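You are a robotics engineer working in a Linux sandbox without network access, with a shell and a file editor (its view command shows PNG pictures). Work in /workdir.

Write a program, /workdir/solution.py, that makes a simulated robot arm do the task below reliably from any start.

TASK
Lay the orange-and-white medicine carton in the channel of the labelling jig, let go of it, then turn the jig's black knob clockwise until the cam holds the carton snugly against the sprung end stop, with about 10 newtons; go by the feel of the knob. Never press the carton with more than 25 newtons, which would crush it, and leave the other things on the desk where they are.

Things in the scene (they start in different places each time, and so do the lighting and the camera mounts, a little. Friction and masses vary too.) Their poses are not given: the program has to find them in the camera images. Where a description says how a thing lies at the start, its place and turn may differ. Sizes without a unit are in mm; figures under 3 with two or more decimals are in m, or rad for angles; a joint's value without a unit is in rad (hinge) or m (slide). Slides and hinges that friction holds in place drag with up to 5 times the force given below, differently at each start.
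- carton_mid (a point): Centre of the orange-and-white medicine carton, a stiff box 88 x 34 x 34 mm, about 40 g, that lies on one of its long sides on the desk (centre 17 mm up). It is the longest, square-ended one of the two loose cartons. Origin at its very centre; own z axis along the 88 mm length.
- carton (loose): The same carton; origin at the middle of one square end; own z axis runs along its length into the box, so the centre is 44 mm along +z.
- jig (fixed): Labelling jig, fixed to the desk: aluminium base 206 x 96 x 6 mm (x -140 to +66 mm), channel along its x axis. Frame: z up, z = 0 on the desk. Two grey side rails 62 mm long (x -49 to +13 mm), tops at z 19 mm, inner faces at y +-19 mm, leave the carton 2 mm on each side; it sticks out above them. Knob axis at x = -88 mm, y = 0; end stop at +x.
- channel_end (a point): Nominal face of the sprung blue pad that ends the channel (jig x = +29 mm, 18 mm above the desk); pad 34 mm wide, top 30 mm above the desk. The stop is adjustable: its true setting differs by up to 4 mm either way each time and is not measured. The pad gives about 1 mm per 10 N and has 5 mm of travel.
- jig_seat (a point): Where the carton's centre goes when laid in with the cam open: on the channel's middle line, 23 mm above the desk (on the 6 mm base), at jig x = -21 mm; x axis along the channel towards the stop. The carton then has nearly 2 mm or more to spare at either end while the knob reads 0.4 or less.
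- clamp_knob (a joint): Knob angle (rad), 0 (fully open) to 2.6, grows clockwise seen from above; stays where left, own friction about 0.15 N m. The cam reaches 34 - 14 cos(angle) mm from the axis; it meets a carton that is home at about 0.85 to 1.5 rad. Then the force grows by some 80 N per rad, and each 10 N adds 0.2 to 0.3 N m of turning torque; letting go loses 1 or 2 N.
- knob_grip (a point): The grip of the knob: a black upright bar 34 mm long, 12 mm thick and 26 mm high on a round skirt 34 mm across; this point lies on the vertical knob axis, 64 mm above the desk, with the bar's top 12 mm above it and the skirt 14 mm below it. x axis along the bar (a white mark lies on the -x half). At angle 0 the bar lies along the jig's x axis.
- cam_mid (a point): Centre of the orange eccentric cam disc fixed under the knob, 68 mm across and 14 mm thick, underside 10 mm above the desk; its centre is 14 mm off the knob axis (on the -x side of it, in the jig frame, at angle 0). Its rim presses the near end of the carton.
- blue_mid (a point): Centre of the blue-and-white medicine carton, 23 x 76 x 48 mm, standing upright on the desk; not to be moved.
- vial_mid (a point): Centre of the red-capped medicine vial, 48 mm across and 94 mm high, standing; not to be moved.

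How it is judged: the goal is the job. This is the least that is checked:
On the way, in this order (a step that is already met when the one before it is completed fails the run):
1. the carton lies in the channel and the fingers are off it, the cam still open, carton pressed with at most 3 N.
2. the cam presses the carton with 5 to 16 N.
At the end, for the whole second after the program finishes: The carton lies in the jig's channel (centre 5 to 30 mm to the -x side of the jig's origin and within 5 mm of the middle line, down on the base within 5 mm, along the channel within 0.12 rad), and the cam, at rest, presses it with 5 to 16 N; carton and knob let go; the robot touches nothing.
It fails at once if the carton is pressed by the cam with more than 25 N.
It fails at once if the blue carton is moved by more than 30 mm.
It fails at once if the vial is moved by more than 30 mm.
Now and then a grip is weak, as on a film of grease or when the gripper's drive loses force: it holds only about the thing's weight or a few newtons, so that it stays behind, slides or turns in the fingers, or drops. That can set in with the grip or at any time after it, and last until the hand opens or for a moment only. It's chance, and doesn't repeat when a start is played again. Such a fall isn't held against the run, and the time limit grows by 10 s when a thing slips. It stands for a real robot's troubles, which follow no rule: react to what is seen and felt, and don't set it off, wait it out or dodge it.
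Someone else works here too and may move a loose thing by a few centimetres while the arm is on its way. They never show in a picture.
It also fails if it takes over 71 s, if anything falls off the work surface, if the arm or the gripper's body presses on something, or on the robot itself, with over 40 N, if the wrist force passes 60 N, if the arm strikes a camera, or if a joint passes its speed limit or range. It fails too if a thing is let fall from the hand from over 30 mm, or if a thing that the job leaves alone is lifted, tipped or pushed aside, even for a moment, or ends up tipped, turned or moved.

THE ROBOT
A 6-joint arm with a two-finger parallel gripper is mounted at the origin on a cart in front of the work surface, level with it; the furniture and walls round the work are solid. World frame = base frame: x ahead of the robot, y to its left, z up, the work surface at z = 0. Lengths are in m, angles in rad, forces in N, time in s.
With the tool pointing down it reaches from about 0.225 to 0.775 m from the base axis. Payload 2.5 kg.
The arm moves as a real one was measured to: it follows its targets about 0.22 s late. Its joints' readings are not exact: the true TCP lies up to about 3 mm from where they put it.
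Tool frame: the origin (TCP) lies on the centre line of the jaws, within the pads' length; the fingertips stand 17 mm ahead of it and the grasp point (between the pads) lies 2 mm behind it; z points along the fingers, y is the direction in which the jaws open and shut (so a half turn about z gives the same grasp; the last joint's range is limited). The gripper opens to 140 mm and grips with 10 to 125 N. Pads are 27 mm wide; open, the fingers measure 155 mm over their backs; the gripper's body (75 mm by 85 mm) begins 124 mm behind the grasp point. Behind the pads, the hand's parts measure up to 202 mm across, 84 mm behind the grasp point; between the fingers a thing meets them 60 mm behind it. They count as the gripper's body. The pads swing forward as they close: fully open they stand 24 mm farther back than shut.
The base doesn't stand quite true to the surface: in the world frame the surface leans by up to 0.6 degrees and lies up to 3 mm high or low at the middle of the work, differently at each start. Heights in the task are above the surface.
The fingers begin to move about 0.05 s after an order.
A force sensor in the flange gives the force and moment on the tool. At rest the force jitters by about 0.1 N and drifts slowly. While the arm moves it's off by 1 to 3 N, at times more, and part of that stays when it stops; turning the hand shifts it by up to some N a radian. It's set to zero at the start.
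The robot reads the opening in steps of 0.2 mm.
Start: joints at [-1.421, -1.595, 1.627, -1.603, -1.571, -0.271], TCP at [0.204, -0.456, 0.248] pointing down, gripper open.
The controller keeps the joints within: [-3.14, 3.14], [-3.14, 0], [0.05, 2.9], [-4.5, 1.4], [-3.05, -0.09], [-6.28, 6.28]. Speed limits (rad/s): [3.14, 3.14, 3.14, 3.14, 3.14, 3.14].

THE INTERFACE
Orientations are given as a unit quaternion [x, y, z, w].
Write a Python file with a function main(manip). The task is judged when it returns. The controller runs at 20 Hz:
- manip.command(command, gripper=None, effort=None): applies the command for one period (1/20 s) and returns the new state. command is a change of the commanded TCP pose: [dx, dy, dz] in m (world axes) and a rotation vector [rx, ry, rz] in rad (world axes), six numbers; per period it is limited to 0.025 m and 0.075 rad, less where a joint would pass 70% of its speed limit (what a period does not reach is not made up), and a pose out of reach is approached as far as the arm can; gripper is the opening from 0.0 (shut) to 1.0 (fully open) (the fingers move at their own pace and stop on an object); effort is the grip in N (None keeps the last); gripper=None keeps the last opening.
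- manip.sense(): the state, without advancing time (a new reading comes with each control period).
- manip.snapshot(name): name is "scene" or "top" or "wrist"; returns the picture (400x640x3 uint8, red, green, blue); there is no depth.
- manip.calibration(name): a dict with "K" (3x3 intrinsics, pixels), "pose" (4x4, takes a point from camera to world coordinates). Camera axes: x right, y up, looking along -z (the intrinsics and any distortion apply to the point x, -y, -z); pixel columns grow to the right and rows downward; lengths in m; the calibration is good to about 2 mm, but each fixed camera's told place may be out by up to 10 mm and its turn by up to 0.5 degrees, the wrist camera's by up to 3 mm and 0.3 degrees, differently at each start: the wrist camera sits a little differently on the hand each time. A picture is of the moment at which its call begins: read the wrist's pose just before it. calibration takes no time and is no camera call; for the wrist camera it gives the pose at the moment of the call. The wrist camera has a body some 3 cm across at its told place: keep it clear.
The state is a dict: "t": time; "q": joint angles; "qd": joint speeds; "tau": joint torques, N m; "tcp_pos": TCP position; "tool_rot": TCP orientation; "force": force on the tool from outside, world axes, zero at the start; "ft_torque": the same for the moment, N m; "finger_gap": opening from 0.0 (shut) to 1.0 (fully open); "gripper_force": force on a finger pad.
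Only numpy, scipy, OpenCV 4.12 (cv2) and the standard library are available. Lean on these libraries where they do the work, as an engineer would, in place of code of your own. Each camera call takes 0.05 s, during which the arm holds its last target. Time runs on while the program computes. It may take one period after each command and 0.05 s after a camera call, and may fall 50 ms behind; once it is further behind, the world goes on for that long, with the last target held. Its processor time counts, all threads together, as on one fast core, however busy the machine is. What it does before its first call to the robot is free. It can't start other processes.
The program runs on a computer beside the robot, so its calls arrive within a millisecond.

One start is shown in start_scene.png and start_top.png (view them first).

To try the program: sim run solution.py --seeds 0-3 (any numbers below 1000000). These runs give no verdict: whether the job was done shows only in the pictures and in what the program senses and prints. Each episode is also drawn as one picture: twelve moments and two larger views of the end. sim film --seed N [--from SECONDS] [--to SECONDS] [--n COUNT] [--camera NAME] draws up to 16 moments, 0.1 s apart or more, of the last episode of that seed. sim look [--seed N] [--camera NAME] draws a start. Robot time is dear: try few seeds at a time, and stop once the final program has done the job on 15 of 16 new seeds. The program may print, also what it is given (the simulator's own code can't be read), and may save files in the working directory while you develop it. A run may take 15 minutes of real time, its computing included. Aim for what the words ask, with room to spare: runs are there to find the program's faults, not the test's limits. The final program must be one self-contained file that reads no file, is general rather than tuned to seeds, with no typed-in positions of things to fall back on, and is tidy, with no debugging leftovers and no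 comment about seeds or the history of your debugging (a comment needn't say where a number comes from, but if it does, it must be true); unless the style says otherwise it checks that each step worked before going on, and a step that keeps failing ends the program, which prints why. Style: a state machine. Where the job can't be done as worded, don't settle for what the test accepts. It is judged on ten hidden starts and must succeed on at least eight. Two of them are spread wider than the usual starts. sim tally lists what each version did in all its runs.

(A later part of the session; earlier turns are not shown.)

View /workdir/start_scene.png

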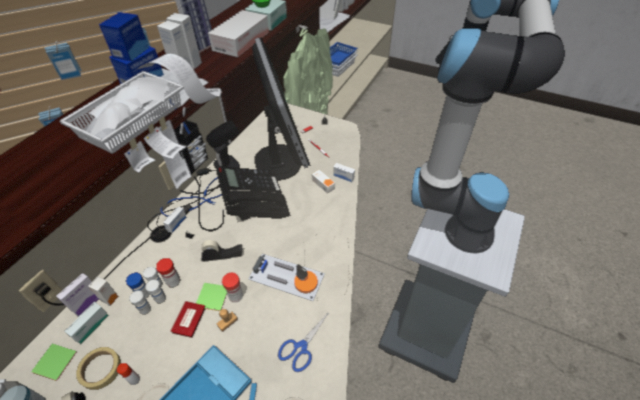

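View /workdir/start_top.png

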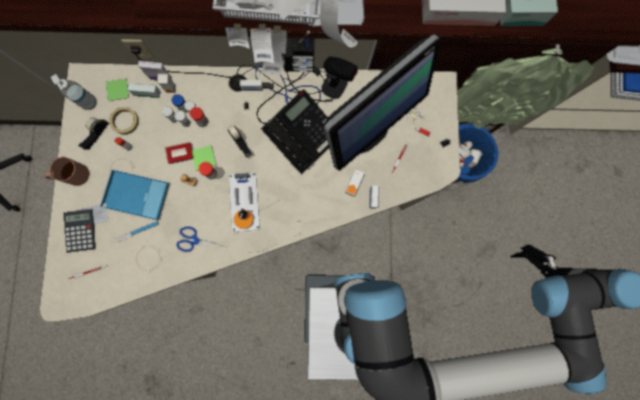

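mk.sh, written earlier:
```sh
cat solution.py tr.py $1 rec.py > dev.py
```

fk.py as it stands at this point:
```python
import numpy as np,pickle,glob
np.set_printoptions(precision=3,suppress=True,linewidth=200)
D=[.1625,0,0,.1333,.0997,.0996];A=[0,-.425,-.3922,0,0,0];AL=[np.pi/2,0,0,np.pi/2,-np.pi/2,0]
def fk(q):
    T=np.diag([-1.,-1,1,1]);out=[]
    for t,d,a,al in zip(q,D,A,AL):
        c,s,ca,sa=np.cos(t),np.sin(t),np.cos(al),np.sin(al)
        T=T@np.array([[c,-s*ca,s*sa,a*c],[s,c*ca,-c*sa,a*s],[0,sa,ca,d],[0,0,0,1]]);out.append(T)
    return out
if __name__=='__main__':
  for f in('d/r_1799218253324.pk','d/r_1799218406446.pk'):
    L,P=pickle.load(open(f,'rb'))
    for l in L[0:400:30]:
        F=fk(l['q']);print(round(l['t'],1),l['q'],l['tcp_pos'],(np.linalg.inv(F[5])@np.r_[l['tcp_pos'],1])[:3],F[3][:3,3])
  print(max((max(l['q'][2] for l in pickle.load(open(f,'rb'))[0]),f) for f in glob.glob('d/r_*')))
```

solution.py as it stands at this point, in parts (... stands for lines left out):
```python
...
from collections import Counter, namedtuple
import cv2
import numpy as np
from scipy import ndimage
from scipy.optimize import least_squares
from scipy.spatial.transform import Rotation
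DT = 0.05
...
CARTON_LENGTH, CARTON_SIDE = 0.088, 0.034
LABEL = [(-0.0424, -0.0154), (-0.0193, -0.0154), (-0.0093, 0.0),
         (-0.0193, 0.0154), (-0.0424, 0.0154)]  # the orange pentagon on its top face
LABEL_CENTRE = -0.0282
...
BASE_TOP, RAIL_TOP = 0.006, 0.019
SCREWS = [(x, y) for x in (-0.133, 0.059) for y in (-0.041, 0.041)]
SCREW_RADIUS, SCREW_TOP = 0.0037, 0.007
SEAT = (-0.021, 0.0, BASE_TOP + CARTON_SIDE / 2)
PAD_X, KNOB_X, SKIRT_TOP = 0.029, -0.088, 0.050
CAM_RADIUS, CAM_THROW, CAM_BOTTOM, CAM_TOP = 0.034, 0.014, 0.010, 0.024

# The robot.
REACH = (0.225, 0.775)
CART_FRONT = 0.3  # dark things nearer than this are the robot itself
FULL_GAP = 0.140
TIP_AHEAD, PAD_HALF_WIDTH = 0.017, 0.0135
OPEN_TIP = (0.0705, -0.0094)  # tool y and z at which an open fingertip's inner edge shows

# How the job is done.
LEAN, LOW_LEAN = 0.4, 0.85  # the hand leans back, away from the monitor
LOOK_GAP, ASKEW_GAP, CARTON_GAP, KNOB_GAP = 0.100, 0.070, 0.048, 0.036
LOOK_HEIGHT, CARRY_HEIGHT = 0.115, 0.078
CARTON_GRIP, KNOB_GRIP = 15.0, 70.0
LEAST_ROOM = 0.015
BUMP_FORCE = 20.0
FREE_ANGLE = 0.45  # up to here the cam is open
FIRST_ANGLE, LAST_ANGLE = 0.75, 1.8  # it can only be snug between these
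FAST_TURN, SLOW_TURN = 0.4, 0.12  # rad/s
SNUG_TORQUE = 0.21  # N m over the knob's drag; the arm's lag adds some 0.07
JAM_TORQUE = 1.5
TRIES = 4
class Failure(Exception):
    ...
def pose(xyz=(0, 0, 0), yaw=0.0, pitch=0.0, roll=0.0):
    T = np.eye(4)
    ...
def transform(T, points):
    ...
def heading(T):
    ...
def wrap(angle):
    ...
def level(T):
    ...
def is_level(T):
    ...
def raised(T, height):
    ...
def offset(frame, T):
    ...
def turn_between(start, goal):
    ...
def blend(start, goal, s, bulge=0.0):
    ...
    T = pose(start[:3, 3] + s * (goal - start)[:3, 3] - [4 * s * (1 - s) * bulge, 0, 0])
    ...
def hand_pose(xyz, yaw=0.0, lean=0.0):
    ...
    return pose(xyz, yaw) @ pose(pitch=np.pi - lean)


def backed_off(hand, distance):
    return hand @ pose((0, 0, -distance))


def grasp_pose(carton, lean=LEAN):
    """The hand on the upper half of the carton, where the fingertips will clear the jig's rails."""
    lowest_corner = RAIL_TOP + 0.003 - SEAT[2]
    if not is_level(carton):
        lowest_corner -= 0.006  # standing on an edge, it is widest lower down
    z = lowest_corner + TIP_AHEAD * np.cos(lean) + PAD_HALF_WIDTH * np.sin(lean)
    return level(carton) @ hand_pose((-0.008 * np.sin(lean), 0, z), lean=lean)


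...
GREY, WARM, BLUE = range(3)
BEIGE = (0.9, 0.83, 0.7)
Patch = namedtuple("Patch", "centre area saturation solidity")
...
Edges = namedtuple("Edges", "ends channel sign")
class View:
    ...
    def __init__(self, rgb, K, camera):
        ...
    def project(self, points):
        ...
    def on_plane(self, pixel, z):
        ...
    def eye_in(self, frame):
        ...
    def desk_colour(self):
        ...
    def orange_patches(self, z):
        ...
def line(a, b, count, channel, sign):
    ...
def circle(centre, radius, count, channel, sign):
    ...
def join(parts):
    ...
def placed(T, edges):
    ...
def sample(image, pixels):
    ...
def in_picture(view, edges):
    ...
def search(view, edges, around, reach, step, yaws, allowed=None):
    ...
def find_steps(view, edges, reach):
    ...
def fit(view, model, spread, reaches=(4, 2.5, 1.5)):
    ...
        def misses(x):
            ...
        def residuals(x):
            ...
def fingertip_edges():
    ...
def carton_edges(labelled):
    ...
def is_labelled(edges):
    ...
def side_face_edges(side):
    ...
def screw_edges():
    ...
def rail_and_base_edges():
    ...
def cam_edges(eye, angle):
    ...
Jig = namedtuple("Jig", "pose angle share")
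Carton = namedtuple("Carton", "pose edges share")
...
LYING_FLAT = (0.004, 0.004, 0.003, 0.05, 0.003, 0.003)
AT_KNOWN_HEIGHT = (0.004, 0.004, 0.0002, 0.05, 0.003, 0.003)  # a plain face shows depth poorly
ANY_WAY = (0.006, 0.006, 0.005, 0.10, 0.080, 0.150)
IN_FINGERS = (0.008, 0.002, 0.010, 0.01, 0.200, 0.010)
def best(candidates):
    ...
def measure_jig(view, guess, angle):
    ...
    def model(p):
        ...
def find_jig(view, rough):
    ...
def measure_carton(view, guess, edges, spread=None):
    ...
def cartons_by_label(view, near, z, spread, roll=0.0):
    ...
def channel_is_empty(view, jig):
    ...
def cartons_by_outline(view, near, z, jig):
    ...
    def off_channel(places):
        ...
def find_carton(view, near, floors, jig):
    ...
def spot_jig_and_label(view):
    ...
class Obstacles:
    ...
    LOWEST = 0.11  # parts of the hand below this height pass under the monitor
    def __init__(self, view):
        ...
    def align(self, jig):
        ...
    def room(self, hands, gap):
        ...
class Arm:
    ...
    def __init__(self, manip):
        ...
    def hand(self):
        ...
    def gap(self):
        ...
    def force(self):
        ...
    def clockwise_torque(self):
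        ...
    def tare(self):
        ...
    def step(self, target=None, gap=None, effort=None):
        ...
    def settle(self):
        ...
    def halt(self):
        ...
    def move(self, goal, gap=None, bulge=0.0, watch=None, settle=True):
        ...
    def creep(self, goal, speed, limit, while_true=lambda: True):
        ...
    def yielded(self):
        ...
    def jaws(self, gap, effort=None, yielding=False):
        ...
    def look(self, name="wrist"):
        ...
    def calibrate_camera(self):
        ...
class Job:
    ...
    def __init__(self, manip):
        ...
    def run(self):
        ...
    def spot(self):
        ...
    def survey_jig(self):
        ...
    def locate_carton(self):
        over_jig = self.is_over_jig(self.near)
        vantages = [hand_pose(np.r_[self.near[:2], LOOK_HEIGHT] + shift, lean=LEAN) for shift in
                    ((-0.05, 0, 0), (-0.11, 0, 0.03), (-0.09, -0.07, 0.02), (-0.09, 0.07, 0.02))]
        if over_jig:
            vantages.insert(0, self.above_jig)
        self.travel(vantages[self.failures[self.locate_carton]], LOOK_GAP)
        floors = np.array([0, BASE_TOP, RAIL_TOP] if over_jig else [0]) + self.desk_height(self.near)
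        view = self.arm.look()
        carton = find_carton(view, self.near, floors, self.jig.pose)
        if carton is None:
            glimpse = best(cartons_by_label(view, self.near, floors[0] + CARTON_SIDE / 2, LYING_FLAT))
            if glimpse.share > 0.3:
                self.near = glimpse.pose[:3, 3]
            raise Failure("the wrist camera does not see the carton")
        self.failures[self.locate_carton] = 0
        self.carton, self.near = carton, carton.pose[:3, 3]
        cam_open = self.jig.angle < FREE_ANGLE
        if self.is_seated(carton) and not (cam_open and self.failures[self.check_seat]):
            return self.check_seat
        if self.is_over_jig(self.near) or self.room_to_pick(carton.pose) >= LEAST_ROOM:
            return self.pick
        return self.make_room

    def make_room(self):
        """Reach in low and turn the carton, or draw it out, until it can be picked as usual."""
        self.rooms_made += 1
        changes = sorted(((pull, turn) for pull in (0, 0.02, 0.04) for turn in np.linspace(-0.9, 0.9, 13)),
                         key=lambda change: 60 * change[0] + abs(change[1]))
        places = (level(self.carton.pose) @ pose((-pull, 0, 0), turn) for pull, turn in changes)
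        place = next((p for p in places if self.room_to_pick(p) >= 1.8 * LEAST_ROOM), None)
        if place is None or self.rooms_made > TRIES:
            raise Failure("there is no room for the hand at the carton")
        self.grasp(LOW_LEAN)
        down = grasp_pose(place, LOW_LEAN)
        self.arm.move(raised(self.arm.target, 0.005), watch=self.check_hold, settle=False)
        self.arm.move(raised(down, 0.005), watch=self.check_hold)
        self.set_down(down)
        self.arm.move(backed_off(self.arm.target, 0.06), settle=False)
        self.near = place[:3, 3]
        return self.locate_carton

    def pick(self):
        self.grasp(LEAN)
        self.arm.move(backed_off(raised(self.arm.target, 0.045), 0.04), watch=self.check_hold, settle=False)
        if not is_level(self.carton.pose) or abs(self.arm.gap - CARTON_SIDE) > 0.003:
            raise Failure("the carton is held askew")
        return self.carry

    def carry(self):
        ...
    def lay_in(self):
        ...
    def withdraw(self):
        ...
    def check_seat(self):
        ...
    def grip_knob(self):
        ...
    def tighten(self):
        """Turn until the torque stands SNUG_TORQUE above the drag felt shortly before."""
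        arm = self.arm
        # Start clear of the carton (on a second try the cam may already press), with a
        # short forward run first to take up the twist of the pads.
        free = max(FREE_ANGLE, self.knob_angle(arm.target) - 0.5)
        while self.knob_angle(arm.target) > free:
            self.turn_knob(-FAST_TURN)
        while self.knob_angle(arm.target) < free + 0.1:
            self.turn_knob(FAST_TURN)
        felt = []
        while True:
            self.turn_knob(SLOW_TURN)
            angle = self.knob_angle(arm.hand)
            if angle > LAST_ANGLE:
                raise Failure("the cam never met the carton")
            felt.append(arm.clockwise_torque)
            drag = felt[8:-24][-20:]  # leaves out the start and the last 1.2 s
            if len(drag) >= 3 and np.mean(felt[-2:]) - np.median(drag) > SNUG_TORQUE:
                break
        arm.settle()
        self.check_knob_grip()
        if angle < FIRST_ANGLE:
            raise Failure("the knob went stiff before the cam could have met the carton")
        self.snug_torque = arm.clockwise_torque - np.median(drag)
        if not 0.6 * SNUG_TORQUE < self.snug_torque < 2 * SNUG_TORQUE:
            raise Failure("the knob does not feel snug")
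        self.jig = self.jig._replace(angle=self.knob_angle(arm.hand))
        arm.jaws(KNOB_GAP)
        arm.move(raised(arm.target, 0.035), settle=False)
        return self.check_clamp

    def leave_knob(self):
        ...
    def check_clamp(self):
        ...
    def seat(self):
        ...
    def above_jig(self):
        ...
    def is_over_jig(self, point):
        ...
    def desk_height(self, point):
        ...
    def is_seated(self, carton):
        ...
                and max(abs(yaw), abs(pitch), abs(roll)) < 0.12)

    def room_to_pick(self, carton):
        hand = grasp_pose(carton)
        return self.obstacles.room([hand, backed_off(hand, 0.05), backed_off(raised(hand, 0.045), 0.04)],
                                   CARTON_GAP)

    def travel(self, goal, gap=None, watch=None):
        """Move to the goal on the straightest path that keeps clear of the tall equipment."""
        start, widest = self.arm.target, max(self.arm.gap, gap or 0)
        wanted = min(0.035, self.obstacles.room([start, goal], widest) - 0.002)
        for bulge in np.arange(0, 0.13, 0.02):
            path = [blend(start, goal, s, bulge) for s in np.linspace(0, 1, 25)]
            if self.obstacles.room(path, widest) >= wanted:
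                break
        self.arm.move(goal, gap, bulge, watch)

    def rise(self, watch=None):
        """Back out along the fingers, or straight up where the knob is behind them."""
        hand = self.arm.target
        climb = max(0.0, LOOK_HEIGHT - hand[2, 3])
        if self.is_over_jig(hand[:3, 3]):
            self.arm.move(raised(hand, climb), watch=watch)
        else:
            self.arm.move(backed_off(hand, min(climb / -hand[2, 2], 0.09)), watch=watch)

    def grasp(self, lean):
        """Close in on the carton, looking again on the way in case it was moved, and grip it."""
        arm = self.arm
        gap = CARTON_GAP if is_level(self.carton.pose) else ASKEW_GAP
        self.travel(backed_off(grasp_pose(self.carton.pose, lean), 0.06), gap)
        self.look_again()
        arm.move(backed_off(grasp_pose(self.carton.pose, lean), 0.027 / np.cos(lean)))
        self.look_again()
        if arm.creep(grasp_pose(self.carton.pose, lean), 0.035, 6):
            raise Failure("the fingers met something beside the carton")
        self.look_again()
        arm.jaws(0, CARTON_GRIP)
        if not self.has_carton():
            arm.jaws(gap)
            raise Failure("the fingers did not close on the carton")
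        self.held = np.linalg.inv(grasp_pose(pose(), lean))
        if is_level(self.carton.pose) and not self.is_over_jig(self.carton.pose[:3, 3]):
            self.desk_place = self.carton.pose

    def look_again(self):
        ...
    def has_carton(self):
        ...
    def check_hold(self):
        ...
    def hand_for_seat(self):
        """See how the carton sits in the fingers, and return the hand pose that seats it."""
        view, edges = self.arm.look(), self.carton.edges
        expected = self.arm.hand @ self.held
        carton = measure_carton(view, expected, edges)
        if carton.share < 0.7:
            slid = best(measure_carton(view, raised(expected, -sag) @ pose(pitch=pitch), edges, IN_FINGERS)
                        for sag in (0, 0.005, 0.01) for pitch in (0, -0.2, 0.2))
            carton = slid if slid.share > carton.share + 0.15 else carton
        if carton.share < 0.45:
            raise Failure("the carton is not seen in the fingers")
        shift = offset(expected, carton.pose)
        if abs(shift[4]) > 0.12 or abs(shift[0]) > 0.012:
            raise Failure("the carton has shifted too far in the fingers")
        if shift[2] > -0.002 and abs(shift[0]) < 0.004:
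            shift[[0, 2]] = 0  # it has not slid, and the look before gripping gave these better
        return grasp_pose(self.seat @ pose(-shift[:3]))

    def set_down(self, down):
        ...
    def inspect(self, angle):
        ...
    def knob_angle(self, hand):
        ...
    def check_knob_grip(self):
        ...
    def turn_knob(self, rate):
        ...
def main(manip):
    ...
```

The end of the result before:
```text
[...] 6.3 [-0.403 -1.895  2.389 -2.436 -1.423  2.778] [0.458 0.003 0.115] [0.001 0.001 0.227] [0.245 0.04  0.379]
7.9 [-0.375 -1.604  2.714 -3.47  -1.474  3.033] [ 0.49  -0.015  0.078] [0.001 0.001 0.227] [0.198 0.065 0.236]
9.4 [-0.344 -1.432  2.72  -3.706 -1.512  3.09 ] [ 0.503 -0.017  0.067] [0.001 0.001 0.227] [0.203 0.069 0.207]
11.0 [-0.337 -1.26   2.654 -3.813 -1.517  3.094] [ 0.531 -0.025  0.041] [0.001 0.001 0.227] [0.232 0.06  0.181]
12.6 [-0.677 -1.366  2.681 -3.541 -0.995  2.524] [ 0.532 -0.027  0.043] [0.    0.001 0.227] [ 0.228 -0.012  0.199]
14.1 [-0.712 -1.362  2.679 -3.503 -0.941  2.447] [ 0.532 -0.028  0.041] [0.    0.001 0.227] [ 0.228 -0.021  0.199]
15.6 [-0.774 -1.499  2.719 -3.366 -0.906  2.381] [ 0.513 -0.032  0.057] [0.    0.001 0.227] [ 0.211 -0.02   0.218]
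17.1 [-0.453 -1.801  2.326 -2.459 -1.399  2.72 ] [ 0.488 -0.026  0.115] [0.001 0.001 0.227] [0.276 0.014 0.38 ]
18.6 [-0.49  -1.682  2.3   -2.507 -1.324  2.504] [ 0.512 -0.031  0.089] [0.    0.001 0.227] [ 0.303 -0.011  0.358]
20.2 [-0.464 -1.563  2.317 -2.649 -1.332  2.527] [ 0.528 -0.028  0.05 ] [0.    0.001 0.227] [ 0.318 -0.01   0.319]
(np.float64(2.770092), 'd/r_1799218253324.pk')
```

```bash
cd /workdir; python3 - <<'E'
s=open('solution.py').read()
def rep(a,b):
    global s
    assert s.count(a)==1,(s.count(a),a)
    s=s.replace(a,b)
def between(a,b,new):
    global s
    i=s.index(a);j=s.index(b,i)
    s=s[:i]+new+s[j:]
rep('''FULL_GAP = 0.140
''','''SHOULDER_HEIGHT, WRIST_ASIDE, WRIST_LINK, HAND_LENGTH = 0.1625, 0.1333, 0.0997, 0.327
FULL_GAP = 0.140
''')
rep('''LEAN, LOW_LEAN = 0.4, 0.85  # the hand leans back, away from the monitor
''','''LEAN, LOW_LEANS = 0.4, (0.85, 0.75, 0.65, 0.55)  # the hand leans back, away from the monitor
''')
rep('''LEAST_ROOM = 0.015
''','''LEAST_ROOM = 0.015  # between the hand and the monitor
LEAST_SPAN = 0.195  # between shoulder and wrist; folded much further, the arm meets itself
''')
rep('''def grasp_pose(''','''def span(hand):
    """How far the first wrist joint's axis is from the shoulder's when the hand has this pose."""
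    wrist = backed_off(hand, HAND_LENGTH)[:3, 3]
    radius = np.hypot(*wrist[:2])
    if radius < 1.2 * WRIST_ASIDE:
        return 0.0
    bearing = np.arctan2(wrist[1], wrist[0]) - np.arcsin(WRIST_ASIDE / radius)
    aside = np.array([-np.sin(bearing), np.cos(bearing), 0])
    link = np.cross(hand[:3, 2], aside)
    joint = wrist - WRIST_LINK * link / np.linalg.norm(link) - WRIST_ASIDE * aside
    return np.linalg.norm(joint - (0, 0, SHOULDER_HEIGHT))


def grasp_pose(''')
between("        changes = sorted","        self.arm.move(raised(self.arm.target, 0.005)",'''        if self.rooms_made > TRIES:
            raise Failure("the carton keeps lying where there is no room for the hand")
        place, lean = self.plan_room()
        self.grasp(lean)
        down = grasp_pose(place, lean)
''')
rep("self.arm.move(backed_off(self.arm.target, 0.06), settle=False)","self.arm.move(raised(self.arm.target, 0.04), settle=False)")
rep('''    def travel(self''','''    def plan_room(self):
        """The nearest place with room to pick the carton, and the lowest lean that reaches both."""
        carton = level(self.carton.pose)
        changes = sorted(((pull, turn) for pull in (0, 0.02, 0.04) for turn in np.linspace(-0.9, 0.9, 13)),
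                         key=lambda change: 60 * change[0] + abs(change[1]))
        for pull, turn in changes:
            place = carton @ pose((-pull, 0, 0), turn)
            if self.room_to_pick(place) < 1.5 * LEAST_ROOM:
                continue
            for lean in LOW_LEANS:
                start, end = grasp_pose(carton, lean), grasp_pose(place, lean)
                path = [backed_off(start, APPROACH)] + [blend(start, end, s) for s in np.linspace(0, 1, 5)]
                if min(map(span, path)) >= LEAST_SPAN:
                    return place, lean
        raise Failure("there is no room for the hand at the carton")

    def travel(self''')
rep("lean), 0.06), gap)","lean), APPROACH), gap)")
rep("LOOK_HEIGHT, CARRY_HEIGHT = 0.115, 0.078","LOOK_HEIGHT, CARRY_HEIGHT, APPROACH = 0.115, 0.078, 0.06")
rep("[hand, backed_off(hand, 0.05), backed_off(raised(hand, 0.045), 0.04)],\n                                   CARTON_GAP)","[hand, backed_off(hand, APPROACH), lifted(hand)], CARTON_GAP)")
rep("backed_off(raised(self.arm.target, 0.045), 0.04)","lifted(self.arm.target)")
rep('''def span(''','''def lifted(hand):
    return backed_off(raised(hand, 0.045), 0.04)


def span(''')
between("    def rise(","    def grasp(",'''    def rise(self, watch=None):
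        """Come up to looking height: straight up over the jig, elsewhere partly along the fingers."""
        hand = self.arm.target
        climb = max(0.0, LOOK_HEIGHT - hand[2, 3])
        backs = [0] if self.is_over_jig(hand[:3, 3]) else [climb, climb / 2, 0]
        goals = [raised(backed_off(hand, back), climb + back * hand[2, 2]) for back in backs]
        self.arm.move(next((goal for goal in goals if span(goal) >= LEAST_SPAN), goals[-1]), watch=watch)

''')
rep('''        self.travel(vantages[self.failures[self.locate_carton]], LOOK_GAP)
''','''        vantage = vantages[self.failures[self.locate_carton]]
        while span(vantage) < LEAST_SPAN + 0.02:
            vantage = pose((0.01, 0, 0)) @ vantage
        self.travel(vantage, LOOK_GAP)
''')
rep("< 2 * SNUG_TORQUE","< 2.2 * SNUG_TORQUE")
rep("0.6 * SNUG_TORQUE","0.5 * SNUG_TORQUE")
open('solution.py','w').write(s)
E
cat > t13.py <<'E'
from solution import *
import pickle,glob
from fk import fk
np.set_printoptions(precision=3,suppress=True,linewidth=200)
def tool(s):
    T=np.eye(4);T[:3,:3]=Rotation.from_quat(s['tool_rot']).as_matrix();T[:3,3]=s['tcp_pos'];return T
L,P=pickle.load(open('d/r_1799218253324.pk','rb'))
print(np.array([(l['q'][2],span(tool(l)),np.sqrt(.425**2+.3922**2+2*.425*.3922*np.cos(l['q'][2]))) for l in L[0:400:25]]).T, min(span(tool(l)) for l in L))
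j=Job.__new__(Job);top=[p for p in P if p[0]=='top'][0];j.obstacles=Obstacles(View(top[1],top[2]['K'],top[2]['pose']));j.obstacles.align(Jig(pose((.493,.296,.002),-.25),.2,1))
# monitor as measured: box with origin at the near front bottom corner
e=np.array([.734,-.679,0]);n=np.array([.679,.734,0]);up=np.array([0,0,1.])*np.cos(.2)+n*np.sin(.2);bk=np.cross(up,e);M=np.array([e,bk,up]);o=np.array([.54,.073,.133]);size=np.array([.41,.028,.27])
lk=.048+.38*.048;pts=[(i*x,k*y,z) for z0,z1,x,y in((.017,-.06,.014,.04),(-.06,-.14,.02,lk),(-.125,-.33,.038,.043)) for z in np.linspace(z0,z1,9) for i in(-1,0,1) for k in np.linspace(-1,1,7)]
def clr(hs):
    q=(np.concatenate([transform(h,pts) for h in hs])-o)@M.T;return np.linalg.norm(q-np.clip(q,0,size),axis=1).min()
rows=[]
for x in np.arange(.44,.61,.015):
  for y in np.arange(-.14,.2,.025):
    d=-(np.array([x,y,0])-o)@n
    if d<.035 and y<.12 or (x>.51 and y>.08): continue
    for h in np.arange(-1,1.01,.2):
        c=pose((x,y,.017),h);j.carton=Carton(c,None,1);look=hand_pose((x-.027*np.cos(h)-.05,y,.115),lean=LEAN)
        if j.room_to_pick(c)>=LEAST_ROOM: g=grasp_pose(c);lean=LEAN;path=[g,lifted(g),blend(g,lifted(g),.5)]
        else:
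            try: pl,lean=j.plan_room()
            except Failure: rows.append((x,y,h,d,-1,0,0));continue
            g=grasp_pose(c,lean);en=grasp_pose(pl,lean);l2=hand_pose((pl[0,3]-.05,pl[1,3],.115),lean=LEAN)
            path=[raised(blend(g,en,s),.005) for s in np.linspace(0,1,5)]+[blend(raised(en,.04),l2,s) for s in np.linspace(0,1,6)]
        path+=[backed_off(g,b) for b in(0,.02,.04,.06)]+[blend(look,backed_off(g,.06),s) for s in np.linspace(0,1,7)]
        rows.append((x,y,h,d,lean,clr(path),min(map(span,path))))
R=np.array(rows)
for l in np.unique(R[:,4]):
    r=R[R[:,4]==l];print('lean',l,len(r),'clear min/5%/median',np.percentile(r[:,5],[0,5,50]),'span min',r[:,6].min())
print(R[R[:,5]<.008]);print(R[(R[:,6]<.19)&(R[:,4]>0)][:10])
E
python3 t13.py
```

```text
[[1.627 1.949 2.304 2.012 2.322 2.353 2.494 2.486 2.454 2.531 2.698 2.7   2.723 2.356 2.322 2.331]
 [0.562 0.461 0.335 0.439 0.328 0.316 0.262 0.265 0.278 0.248 0.183 0.182 0.174 0.315 0.328 0.324]
 [0.562 0.46  0.334 0.438 0.327 0.315 0.262 0.265 0.277 0.248 0.183 0.182 0.173 0.314 0.327 0.324]] 0.15520264236970743
lean -1.0 21 clear min/5%/median [0. 0. 0.] span min 0.0
lean 0.4 946 clear min/5%/median [0.024 0.04  0.087] span min 0.23302158879271875
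lean 0.65 29 clear min/5%/median [0.    0.002 0.027] span min 0.21288768137664826
lean 0.75 40 clear min/5%/median [0.    0.004 0.03 ] span min 0.1964672197706875
lean 0.85 152 clear min/5%/median [0.    0.003 0.048] span min 0.19670111026253329
[[ 0.515 -0.015 -1.     0.082  0.65   0.004  0.219]
 [ 0.515  0.01  -1.     0.063  0.65   0.004  0.22 ]
 [ 0.53  -0.04  -1.     0.09   0.75   0.005  0.212]
 [ 0.53  -0.015 -1.     0.071  0.65   0.     0.224]
 [ 0.53  -0.015 -0.8    0.071  0.75   0.005  0.203]
 [ 0.53   0.01  -1.     0.053  0.75   0.005  0.207]
 [ 0.545 -0.065 -1.     0.098  0.85   0.005  0.22 ]
 [ 0.545 -0.04  -1.     0.08   0.75   0.     0.22 ]
 [ 0.545 -0.015 -1.     0.061 -1.     0.     0.   ]
 [ 0.545 -0.015 -0.8    0.061  0.75   0.     0.203]
 [ 0.545 -0.015 -0.6    0.061  0.75   0.007  0.219]
 [ 0.545  0.01  -1.     0.043 -1.     0.     0.   ]
 [ 0.545  0.01  -0.8    0.043  0.65   0.     0.224]
 [ 0.56  -0.09  -1.     0.106  0.85   0.005  0.222]
 [ 0.56  -0.065 -1.     0.088  0.85   0.     0.221]
 [ 0.56  -0.04  -1.     0.069 -1.     0.     0.   ]
 [ 0.56  -0.04  -0.8    0.069  0.85   0.     0.213]
 [ 0.56  -0.015 -1.     0.051 -1.     0.     0.   ]
 [ 0.56  -0.015 -0.8    0.051 -1.     0.     0.   ]
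 [ 0.575 -0.09  -1.     0.096  0.85   0.     0.234]
 [ 0.575 -0.065 -1.     0.078 -1.     0.     0.   ]
 [ 0.575 -0.065 -0.8    0.078  0.85   0.006  0.23 ]
 [ 0.575 -0.04  -1.     0.059 -1.     0.     0.   ]
 [ 0.575 -0.04  -0.8    0.059 -1.     0.     0.   ]
 [ 0.575 -0.04  -0.6    0.059  0.85   0.006  0.229]
 [ 0.575 -0.015 -1.     0.041 -1.     0.     0.   ]
 [ 0.575 -0.015 -0.8    0.041 -1.     0.     0.   ]
 [ 0.575 -0.015 -0.6    0.041  0.85   0.     0.198]
 [ 0.59  -0.115 -1.     0.104  0.85   0.002  0.255]
 [ 0.59  -0.09  -1.     0.086 -1.     0.     0.   ]
 [ 0.59  -0.065 -1.     0.067 -1.     0.     0.   ]
 [ 0.59  -0.065 -0.8    0.067  0.85   0.     0.232]
 [ 0.59  -0.04  -1.     0.049 -1.     0.     0.   ]
 [ 0.59  -0.04  -0.8    0.049 -1.     0.     0.   ]
 [ 0.59  -0.04  -0.6    0.049  0.85   0.     0.231]
 [ 0.605 -0.115 -1.     0.094 -1.     0.     0.   ]
 [ 0.605 -0.09  -1.     0.076 -1.     0.     0.   ]
 [ 0.605 -0.09  -0.8    0.076  0.85   0.002  0.236]
 [ 0.605 -0.065 -1.     0.057 -1.     0.     0.   ]
 [ 0.605 -0.065 -0.8    0.057 -1.     0.     0.   ]
 [ 0.605 -0.065 -0.6    0.057  0.85   0.004  0.251]
 [ 0.605 -0.04  -1.     0.039 -1.     0.     0.   ]
 [ 0.605 -0.04  -0.8    0.039 -1.     0.     0.   ]
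 [ 0.605 -0.04  -0.6    0.039 -1.     0.     0.   ]
 [ 0.605 -0.04  -0.4    0.039  0.85   0.004  0.251]]
[]
```

```bash
cd /workdir; python3 - <<'E'
s=open('solution.py').read()
a=s.index("        for bulge in np.arange(0, 0.13");b=s.index("        self.arm.move(goal, gap, bulge, watch)")
s=s[:a]+'''        rooms = {}
        for bulge in np.arange(0, 0.13, 0.02):
            path = [blend(start, goal, s, bulge) for s in np.linspace(0, 1, 25)]
            if rooms and min(map(span, path)) < LEAST_SPAN:
                break
            rooms[bulge] = self.obstacles.room(path, widest)
            if rooms[bulge] >= wanted:
                break
        bulge = max(rooms, key=rooms.get)
'''+s[b:]
s=s.replace("LEAST_SPAN = 0.195","LEAST_SPAN = 0.185")
open('solution.py','w').write(s)
E
sh mk.sh; sim run dev.py --seeds 114,19,33 | tee o.txt; python3 - <<'E'
import re,pickle
for f in re.findall(r'd/r_\d+.pk',open('o.txt').read()): print(max(l['q'][2] for l in pickle.load(open(f,'rb'))[0]))
E
```

```text
seed 114: ran (43.42 s, 0.22 s of it while the program computed)
  peaks (forces smoothed over 0.04 s; joint_speed as a share of its limit): {'wrist_N': 8.37, 'joint_speed': 0.69}
  printed:
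    4.3 jig [ 0.4809  0.3741 -0.003 ] -0.33 a 0.40 sh 0.71 cam [ 2.3 -1.4 -3.5]
    6.6 carton [0.521  0.0245 0.0183] -0.58 sh 0.95 n 76 room -0.008 make_room
    11.2 grasped [0.5232 0.0237 0.0161] sh 1.00 gap 0.0330
    15.1 landed -1.9
    17.0 carton [0.5211 0.0248 0.015 ] 0.02 sh 1.00 n 76 room 0.025 pick
    20.8 grasped [0.5207 0.0246 0.0163] sh 0.86 gap 0.0332
    23.7 held [ 0.   -0.22  0.    0.    0.   -0.  ]
    24.8 held [ 0.   -0.31  0.    0.    0.   -0.  ]
    28.6 landed -0.3
    30.5 seat [-1.7   0.18  0.43  0.01  0.    0.  ] sh 0.91 jig a 0.338 sh 0.94
    39.8 tight 1.061
    42.0 seat [ 3.83 -1.93  1.64  0.   -0.    0.  ] sh 0.91 jig a 1.011 sh 0.96
    Done: carton at jig x -17 mm, y -2 mm, turned 0.00 rad; knob at 1.01 rad, left with 0.21 N m over its drag.
    d/r_1799219470049.pk
seed 19: ran (47.48 s, 0.23 s of it while the program computed)
  peaks (forces smoothed over 0.04 s; joint_speed as a share of its limit): {'wrist_N': 8.99, 'joint_speed': 0.69}
  printed:
    4.2 jig [0.493  0.296  0.0018] -0.25 a 0.20 sh 0.82 cam [ 1.1  0.  -2.2]
    6.4 carton [ 0.5473 -0.0068  0.0178] -0.65 sh 1.00 n 76 room -0.030 make_room
    11.1 grasped [ 0.5479 -0.0072  0.0174] sh 0.97 gap 0.0330
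    15.3 landed -1.1
    17.3 carton [ 0.545  -0.007   0.0178] 0.25 sh 1.00 n 76 room 0.027 pick
    21.3 grasped [ 0.5452 -0.0069  0.0181] sh 0.87 gap 0.0332
    24.1 held [ 0.   -0.58  0.    0.    0.    0.  ]
    25.3 held [ 0.   -0.35  0.    0.    0.    0.  ]
    29.0 landed 0.2
    30.9 seat [-0.85 -0.05  2.1  -0.   -0.    0.  ] sh 0.83 jig a 0.206 sh 0.93
    43.4 tight 1.429
    46.1 seat [ 8.94 -2.16  1.25  0.   -0.    0.  ] sh 0.88 jig a 1.401 sh 0.92
    Done: carton at jig x -12 mm, y -2 mm, turned 0.00 rad; knob at 1.40 rad, left with 0.28 N m over its drag.
    d/r_1799219478434.pk
seed 33: ran (47.58 s, 0.13 s of it while the program computed)
  peaks (forces smoothed over 0.04 s; joint_speed as a share of its limit): {'wrist_N': 14.82, 'joint_speed': 0.69}; upsets: ['carton was moved 18 mm at 2.2 s']
  printed:
    4.3 jig [ 0.5046  0.3495 -0.0022] -0.17 a 0.26 sh 0.88 cam [-1.5 -1.4 -2.1]
    6.7 carton [ 0.5711 -0.0074  0.0171] -0.62 sh 0.92 n 76 room -0.042 make_room
    11.4 grasped [ 0.5716 -0.0068  0.0164] sh 0.97 gap 0.0330
    15.7 landed -0.6
    17.7 carton [0.5378 0.0138 0.0154] 0.3 sh 0.99 n 76 room 0.026 pick
    21.6 grasped [0.5379 0.0141 0.0153] sh 0.88 gap 0.0332
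    24.6 held [ 0.   -0.37  0.    0.    0.   -0.  ]
    25.7 held [-0.   -0.38  0.    0.    0.   -0.  ]
    29.5 landed -0.1
    31.5 seat [-1.55 -1.72  2.02  0.   -0.   -0.  ] sh 0.93 jig a 0.250 sh 0.96
    43.6 tight 1.381
    46.2 seat [ 8.59 -1.83  2.12  0.   -0.    0.  ] sh 0.96 jig a 1.358 sh 0.97
    Done: carton at jig x -12 mm, y -2 mm, turned 0.00 rad; knob at 1.36 rad, left with 0.22 N m over its drag.
    d/r_1799219481813.pk
seed 19 drawn, picture: /workdir/pics/film_53_19.png
seed 33 drawn, picture: /workdir/pics/film_53_33.png
seed 114 drawn, picture: /workdir/pics/film_53_114.png
3 run
2.676276
2.659524
2.677416
```

```bash
cd /workdir; python3 - <<'E'
s=open('solution.py').read()
a=s.index("        if shift[2] > -0.002");b=s.index("        return grasp_pose(self.seat @ pose(-shift")
s=s[:a]+"        shift[2] = min(shift[2], 0)  # it can only have slid down\n"+s[b:]
open('solution.py','w').write(s)
import pickle,numpy as np
np.set_printoptions(precision=1,suppress=True,linewidth=200)
L,P=pickle.load(open('d/r_1799219481813.pk','rb'))
F=np.array([l['force'] for l in L]);t=np.array([l['t'] for l in L]);d=np.linalg.norm(F[10:]-F[:-10],axis=1)
print([(round(t[i+10],1),round(d[i],1)) for i in np.argsort(-d)[:8]])
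k=(t>26.3)&(t<29.4);print((F[k]-F[k][0])[::4].T)
E
awk 'length>110{print FNR": "length}' solution.py; sim run solution.py --seeds 200-207
```

```text
[(np.float64(34.1), np.float64(15.8)), (np.float64(34.2), np.float64(13.9)), (np.float64(34.2), np.float64(13.5)), (np.float64(34.3), np.float64(12.7)), (np.float64(34.7), np.float64(11.5)), (np.float64(34.7), np.float64(11.4)), (np.float64(34.8), np.float64(11.1)), (np.float64(34.6), np.float64(10.5))]
[[ 0.   0.1 -0.1 -0.3 -0.2 -0.6 -0.6 -0.4 -0.7 -0.8 -0.  -0.3 -0.3 -1.9  0.  -0.1]
 [ 0.  -0.1  0.3 -0.7  0.2  0.3  0.4  0.1  0.4  0.4  0.3  0.2  0.2  0.2  0.4  0.5]
 [ 0.   0.3  0.1  0.4 -0.2  0.1  0.2  0.4  0.2 -0.1  0.2 -0.2  0.   6.5  1.   0.5]]
seed 200: ran (42.71 s, 0.16 s of it while the program computed)
  peaks (forces smoothed over 0.04 s; joint_speed as a share of its limit): {'wrist_N': 8.07, 'joint_speed': 0.69}
  printed:
    10.8 s, pick: the carton slipped out of the fingers
    Done: carton at jig x -13 mm, y -2 mm, turned 0.00 rad; knob at 1.34 rad, left with 0.36 N m over its drag.
seed 201: ran (35.74 s, 0.19 s of it while the program computed)
  peaks (forces smoothed over 0.04 s; joint_speed as a share of its limit): {'wrist_N': 10.09, 'joint_speed': 0.68}
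  printed:
    Done: carton at jig x -12 mm, y -3 mm, turned -0.01 rad; knob at 1.40 rad, left with 0.23 N m over its drag.
seed 202: ran (34.46 s, 0.16 s of it while the program computed)
  peaks (forces smoothed over 0.04 s; joint_speed as a share of its limit): {'wrist_N': 7.43, 'joint_speed': 0.65}
  printed:
    Done: carton at jig x -14 mm, y -2 mm, turned 0.00 rad; knob at 1.19 rad, left with 0.23 N m over its drag.
seed 203: ran (33.7 s, 0.2 s of it while the program computed)
  peaks (forces smoothed over 0.04 s; joint_speed as a share of its limit): {'wrist_N': 9.02, 'joint_speed': 0.62}; upsets: ['carton was moved 23 mm at 6.4 s']
  printed:
    Done: carton at jig x -18 mm, y -2 mm, turned 0.01 rad; knob at 0.95 rad, left with 0.27 N m over its drag.
seed 204: ran (32.15 s, 0.15 s of it while the program computed)
  peaks (forces smoothed over 0.04 s; joint_speed as a share of its limit): {'wrist_N': 7.29, 'joint_speed': 0.69}
  printed:
    Done: carton at jig x -18 mm, y -2 mm, turned 0.02 rad; knob at 0.93 rad, left with 0.25 N m over its drag.
seed 205: ran (35.7 s, 0.2 s of it while the program computed)
  peaks (forces smoothed over 0.04 s; joint_speed as a share of its limit): {'wrist_N': 8.41, 'joint_speed': 0.61}; upsets: ['carton was moved 21 mm at 1.9 s']
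  printed:
    Done: carton at jig x -15 mm, y -2 mm, turned 0.01 rad; knob at 1.20 rad, left with 0.27 N m over its drag.
seed 206: ran (44.09 s, 0.19 s of it while the program computed)
  peaks (forces smoothed over 0.04 s; joint_speed as a share of its limit): {'wrist_N': 8.03, 'joint_speed': 0.69}; upsets: ['carton was moved 22 mm at 2.2 s']
  printed:
    10.6 s, pick: the carton slipped out of the fingers
    Done: carton at jig x -12 mm, y -2 mm, turned 0.00 rad; knob at 1.50 rad, left with 0.28 N m over its drag.
seed 207: ran (36.98 s, 0.23 s of it while the program computed)
  peaks (forces smoothed over 0.04 s; joint_speed as a share of its limit): {'wrist_N': 8.41, 'joint_speed': 0.69}; upsets: ['carton was moved 16 mm at 1.9 s']
  printed:
    Done: carton at jig x -11 mm, y -2 mm, turned 0.00 rad; knob at 1.48 rad, left with 0.30 N m over its drag.
seed 200 drawn, picture: /workdir/pics/film_61_200.png
seed 201 drawn, picture: /workdir/pics/film_61_201.png
seed 202 drawn, picture: /workdir/pics/film_61_202.png
seed 203 drawn, picture: /workdir/pics/film_61_203.png
seed 204 drawn, picture: /workdir/pics/film_61_204.png
seed 205 drawn, picture: /workdir/pics/film_61_205.png
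seed 206 drawn, picture: /workdir/pics/film_61_206.png
seed 207 drawn, picture: /workdir/pics/film_61_207.png
8 run
```

```bash
cd /workdir; sim run solution.py --seeds 208-215 | grep -v drawn; python3 - <<'E'
import cv2,glob,numpy as np
I=[]
for s in range(200,216):
    im=cv2.imread(sorted(glob.glob(f'pics/film_*_{s}.png'))[-1]);t=np.vstack([im[675+60:675+340,170:400],cv2.resize(im[675+130:675+300,740:1000],(230,150))]);cv2.putText(t,str(s),(3,15),0,.5,(0,0,255));I.append(t)
cv2.imwrite('m.png',np.vstack([np.hstack(I[:8]),np.hstack(I[8:])]))
E
sim tally | tail -15; python3 -m pyflakes solution.py 2>&1 | head -3; grep -n -i "seed\|open(" solution.py
```

View /workdir/m.png

```text
seed 208: ran (49.46 s, 0.26 s of it while the program computed)
  peaks (forces smoothed over 0.04 s; joint_speed as a share of its limit): {'wrist_N': 11.23, 'joint_speed': 0.68}
  printed:
    Done: carton at jig x -11 mm, y -2 mm, turned -0.00 rad; knob at 1.52 rad, left with 0.23 N m over its drag.
seed 209: ran (32.88 s, 0.18 s of it while the program computed)
  peaks (forces smoothed over 0.04 s; joint_speed as a share of its limit): {'wrist_N': 10.07, 'joint_speed': 0.69}
  printed:
    Done: carton at jig x -16 mm, y -2 mm, turned 0.01 rad; knob at 1.10 rad, left with 0.31 N m over its drag.
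seed 210: ran (41.73 s, 0.18 s of it while the program computed)
  peaks (forces smoothed over 0.04 s; joint_speed as a share of its limit): {'wrist_N': 10.82, 'joint_speed': 0.67}; upsets: ['carton was moved 23 mm at 2.3 s']
  printed:
    11.3 s, pick: the carton slipped out of the fingers
    Done: carton at jig x -17 mm, y -2 mm, turned -0.00 rad; knob at 0.97 rad, left with 0.27 N m over its drag.
seed 211: ran (36.84 s, 0.24 s of it while the program computed)
  peaks (forces smoothed over 0.04 s; joint_speed as a share of its limit): {'wrist_N': 10.49, 'joint_speed': 0.69}; upsets: ['carton was moved 22 mm at 2.1 s']
  printed:
    Done: carton at jig x -11 mm, y -2 mm, turned 0.00 rad; knob at 1.53 rad, left with 0.33 N m over its drag.
seed 212: ran (34.8 s, 0.15 s of it while the program computed)
  peaks (forces smoothed over 0.04 s; joint_speed as a share of its limit): {'wrist_N': 7.48, 'joint_speed': 0.69}
  printed:
    Done: carton at jig x -16 mm, y -2 mm, turned 0.01 rad; knob at 1.11 rad, left with 0.26 N m over its drag.
seed 213: ran (35.38 s, 0.12 s of it while the program computed)
  peaks (forces smoothed over 0.04 s; joint_speed as a share of its limit): {'wrist_N': 7.12, 'joint_speed': 0.67}
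  printed:
    Done: carton at jig x -15 mm, y -2 mm, turned 0.00 rad; knob at 1.22 rad, left with 0.29 N m over its drag.
seed 214: ran (33.77 s, 0.12 s of it while the program computed)
  peaks (forces smoothed over 0.04 s; joint_speed as a share of its limit): {'wrist_N': 10.34, 'joint_speed': 0.66}; upsets: ['carton was moved 24 mm at 2.3 s']
  printed:
    Done: carton at jig x -16 mm, y -2 mm, turned 0.00 rad; knob at 1.13 rad, left with 0.24 N m over its drag.
seed 215: ran (35.3 s, 0.15 s of it while the program computed)
  peaks (forces smoothed over 0.04 s; joint_speed as a share of its limit): {'wrist_N': 15.58, 'joint_speed': 0.69}; upsets: ['carton was moved 25 mm at 1.8 s']
  printed:
    Done: carton at jig x -13 mm, y -2 mm, turned 0.01 rad; knob at 1.32 rad, left with 0.32 N m over its drag.
8 run
versions 1-12: 25 runs
version 13, dev.py: 1 runs, on seeds 14; peak wrist force 16 N, highest fall 52 mm, largest shift of a thing to be left alone 0 mm
version 14, dev.py: 1 runs, on seeds 7; peak wrist force 11 N, highest fall 51 mm, largest shift of a thing to be left alone 0 mm
version 15, dev.py: 1 runs, on seeds 13; peak wrist force 10 N, highest fall 37 mm, largest shift of a thing to be left alone 0 mm
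version 16, dev.py: 1 runs, on seeds 14; peak wrist force 3 N, highest fall 49 mm, largest shift of a thing to be left alone 0 mm
version 17, dev.py: 1 runs, on seeds 3; peak wrist force 7 N, highest fall 60 mm, largest shift of a thing to be left alone 0 mm
version 18, dev.py: 1 runs, on seeds 14; peak wrist force 8 N, highest fall 58 mm, largest shift of a thing to be left alone 0 mm
version 19, dev.py: 1 runs, on seeds 15; peak wrist force 9 N, highest fall 0 mm, largest shift of a thing to be left alone 0 mm
version 20, dev.py: 1 runs, on seeds 16; peak wrist force 12 N, highest fall 0 mm, largest shift of a thing to be left alone 0 mm
version 21, dev.py: 1 runs, on seeds 15; peak wrist force 19 N, highest fall 0 mm, largest shift of a thing to be left alone 0 mm
version 22, solution.py: 16 runs, on seeds 100-115; peak wrist force 14 N, highest fall 2 mm, largest shift of a thing to be left alone 0 mm
version 23, dev.py: 3 runs, on seeds 19,33,114; peak wrist force 15 N, highest fall 0 mm, largest shift of a thing to be left alone 0 mm
version 24, solution.py as it stands: 16 runs, on seeds 200-215; peak wrist force 16 N, highest fall 0 mm, largest shift of a thing to be left alone 0 mm
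```

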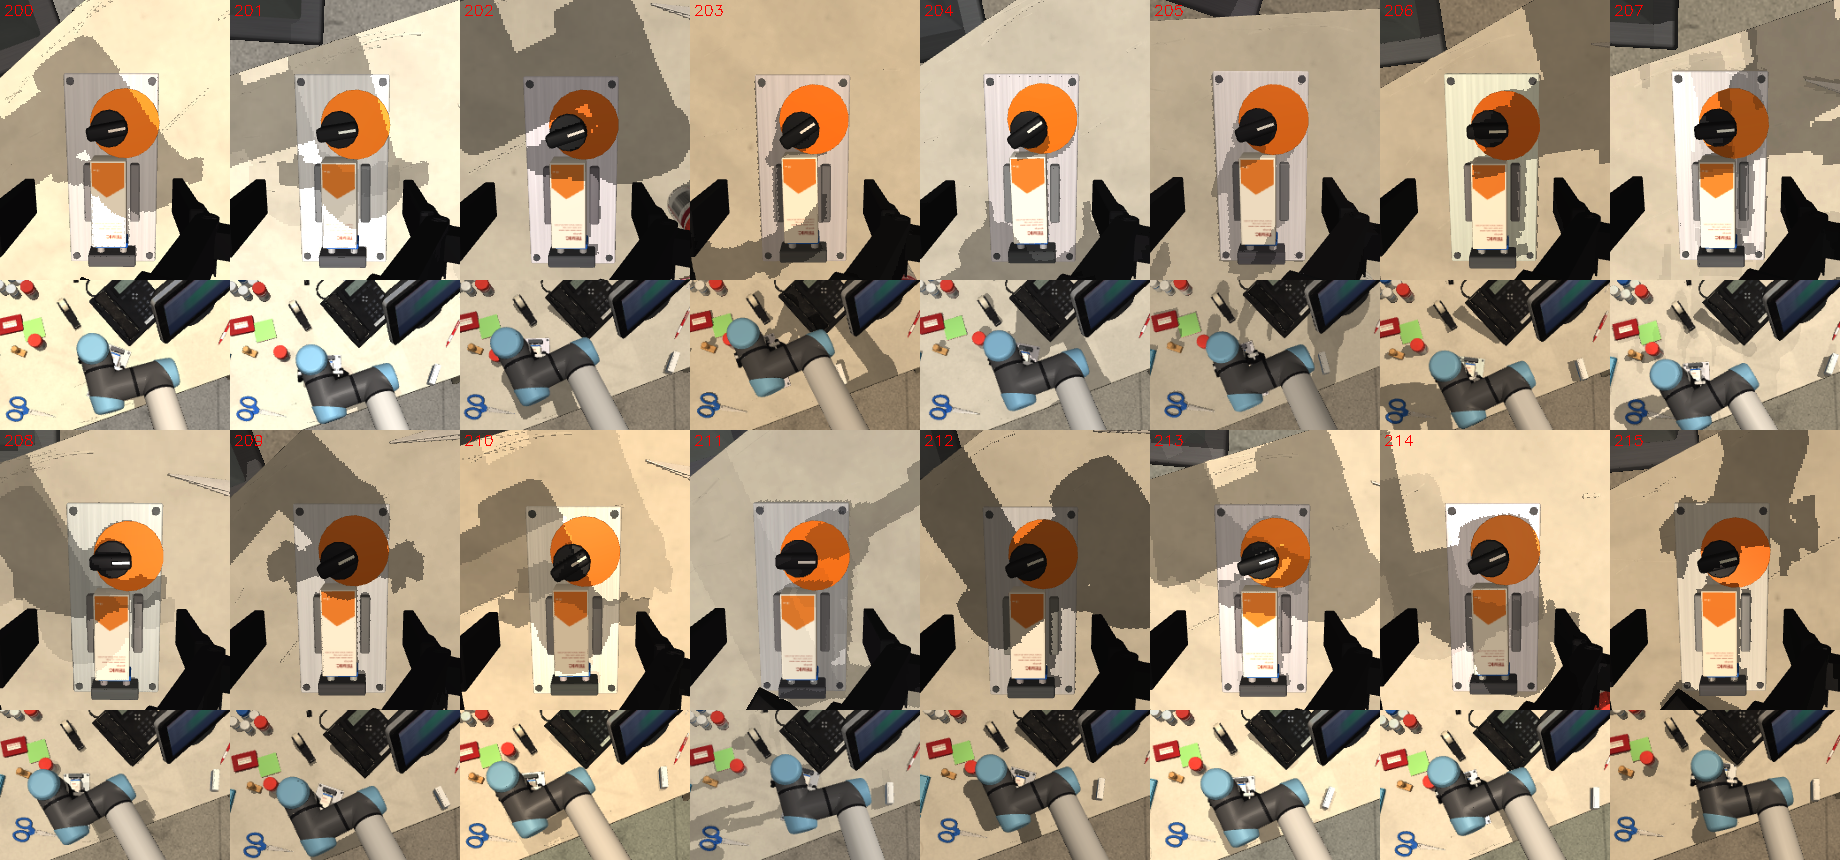

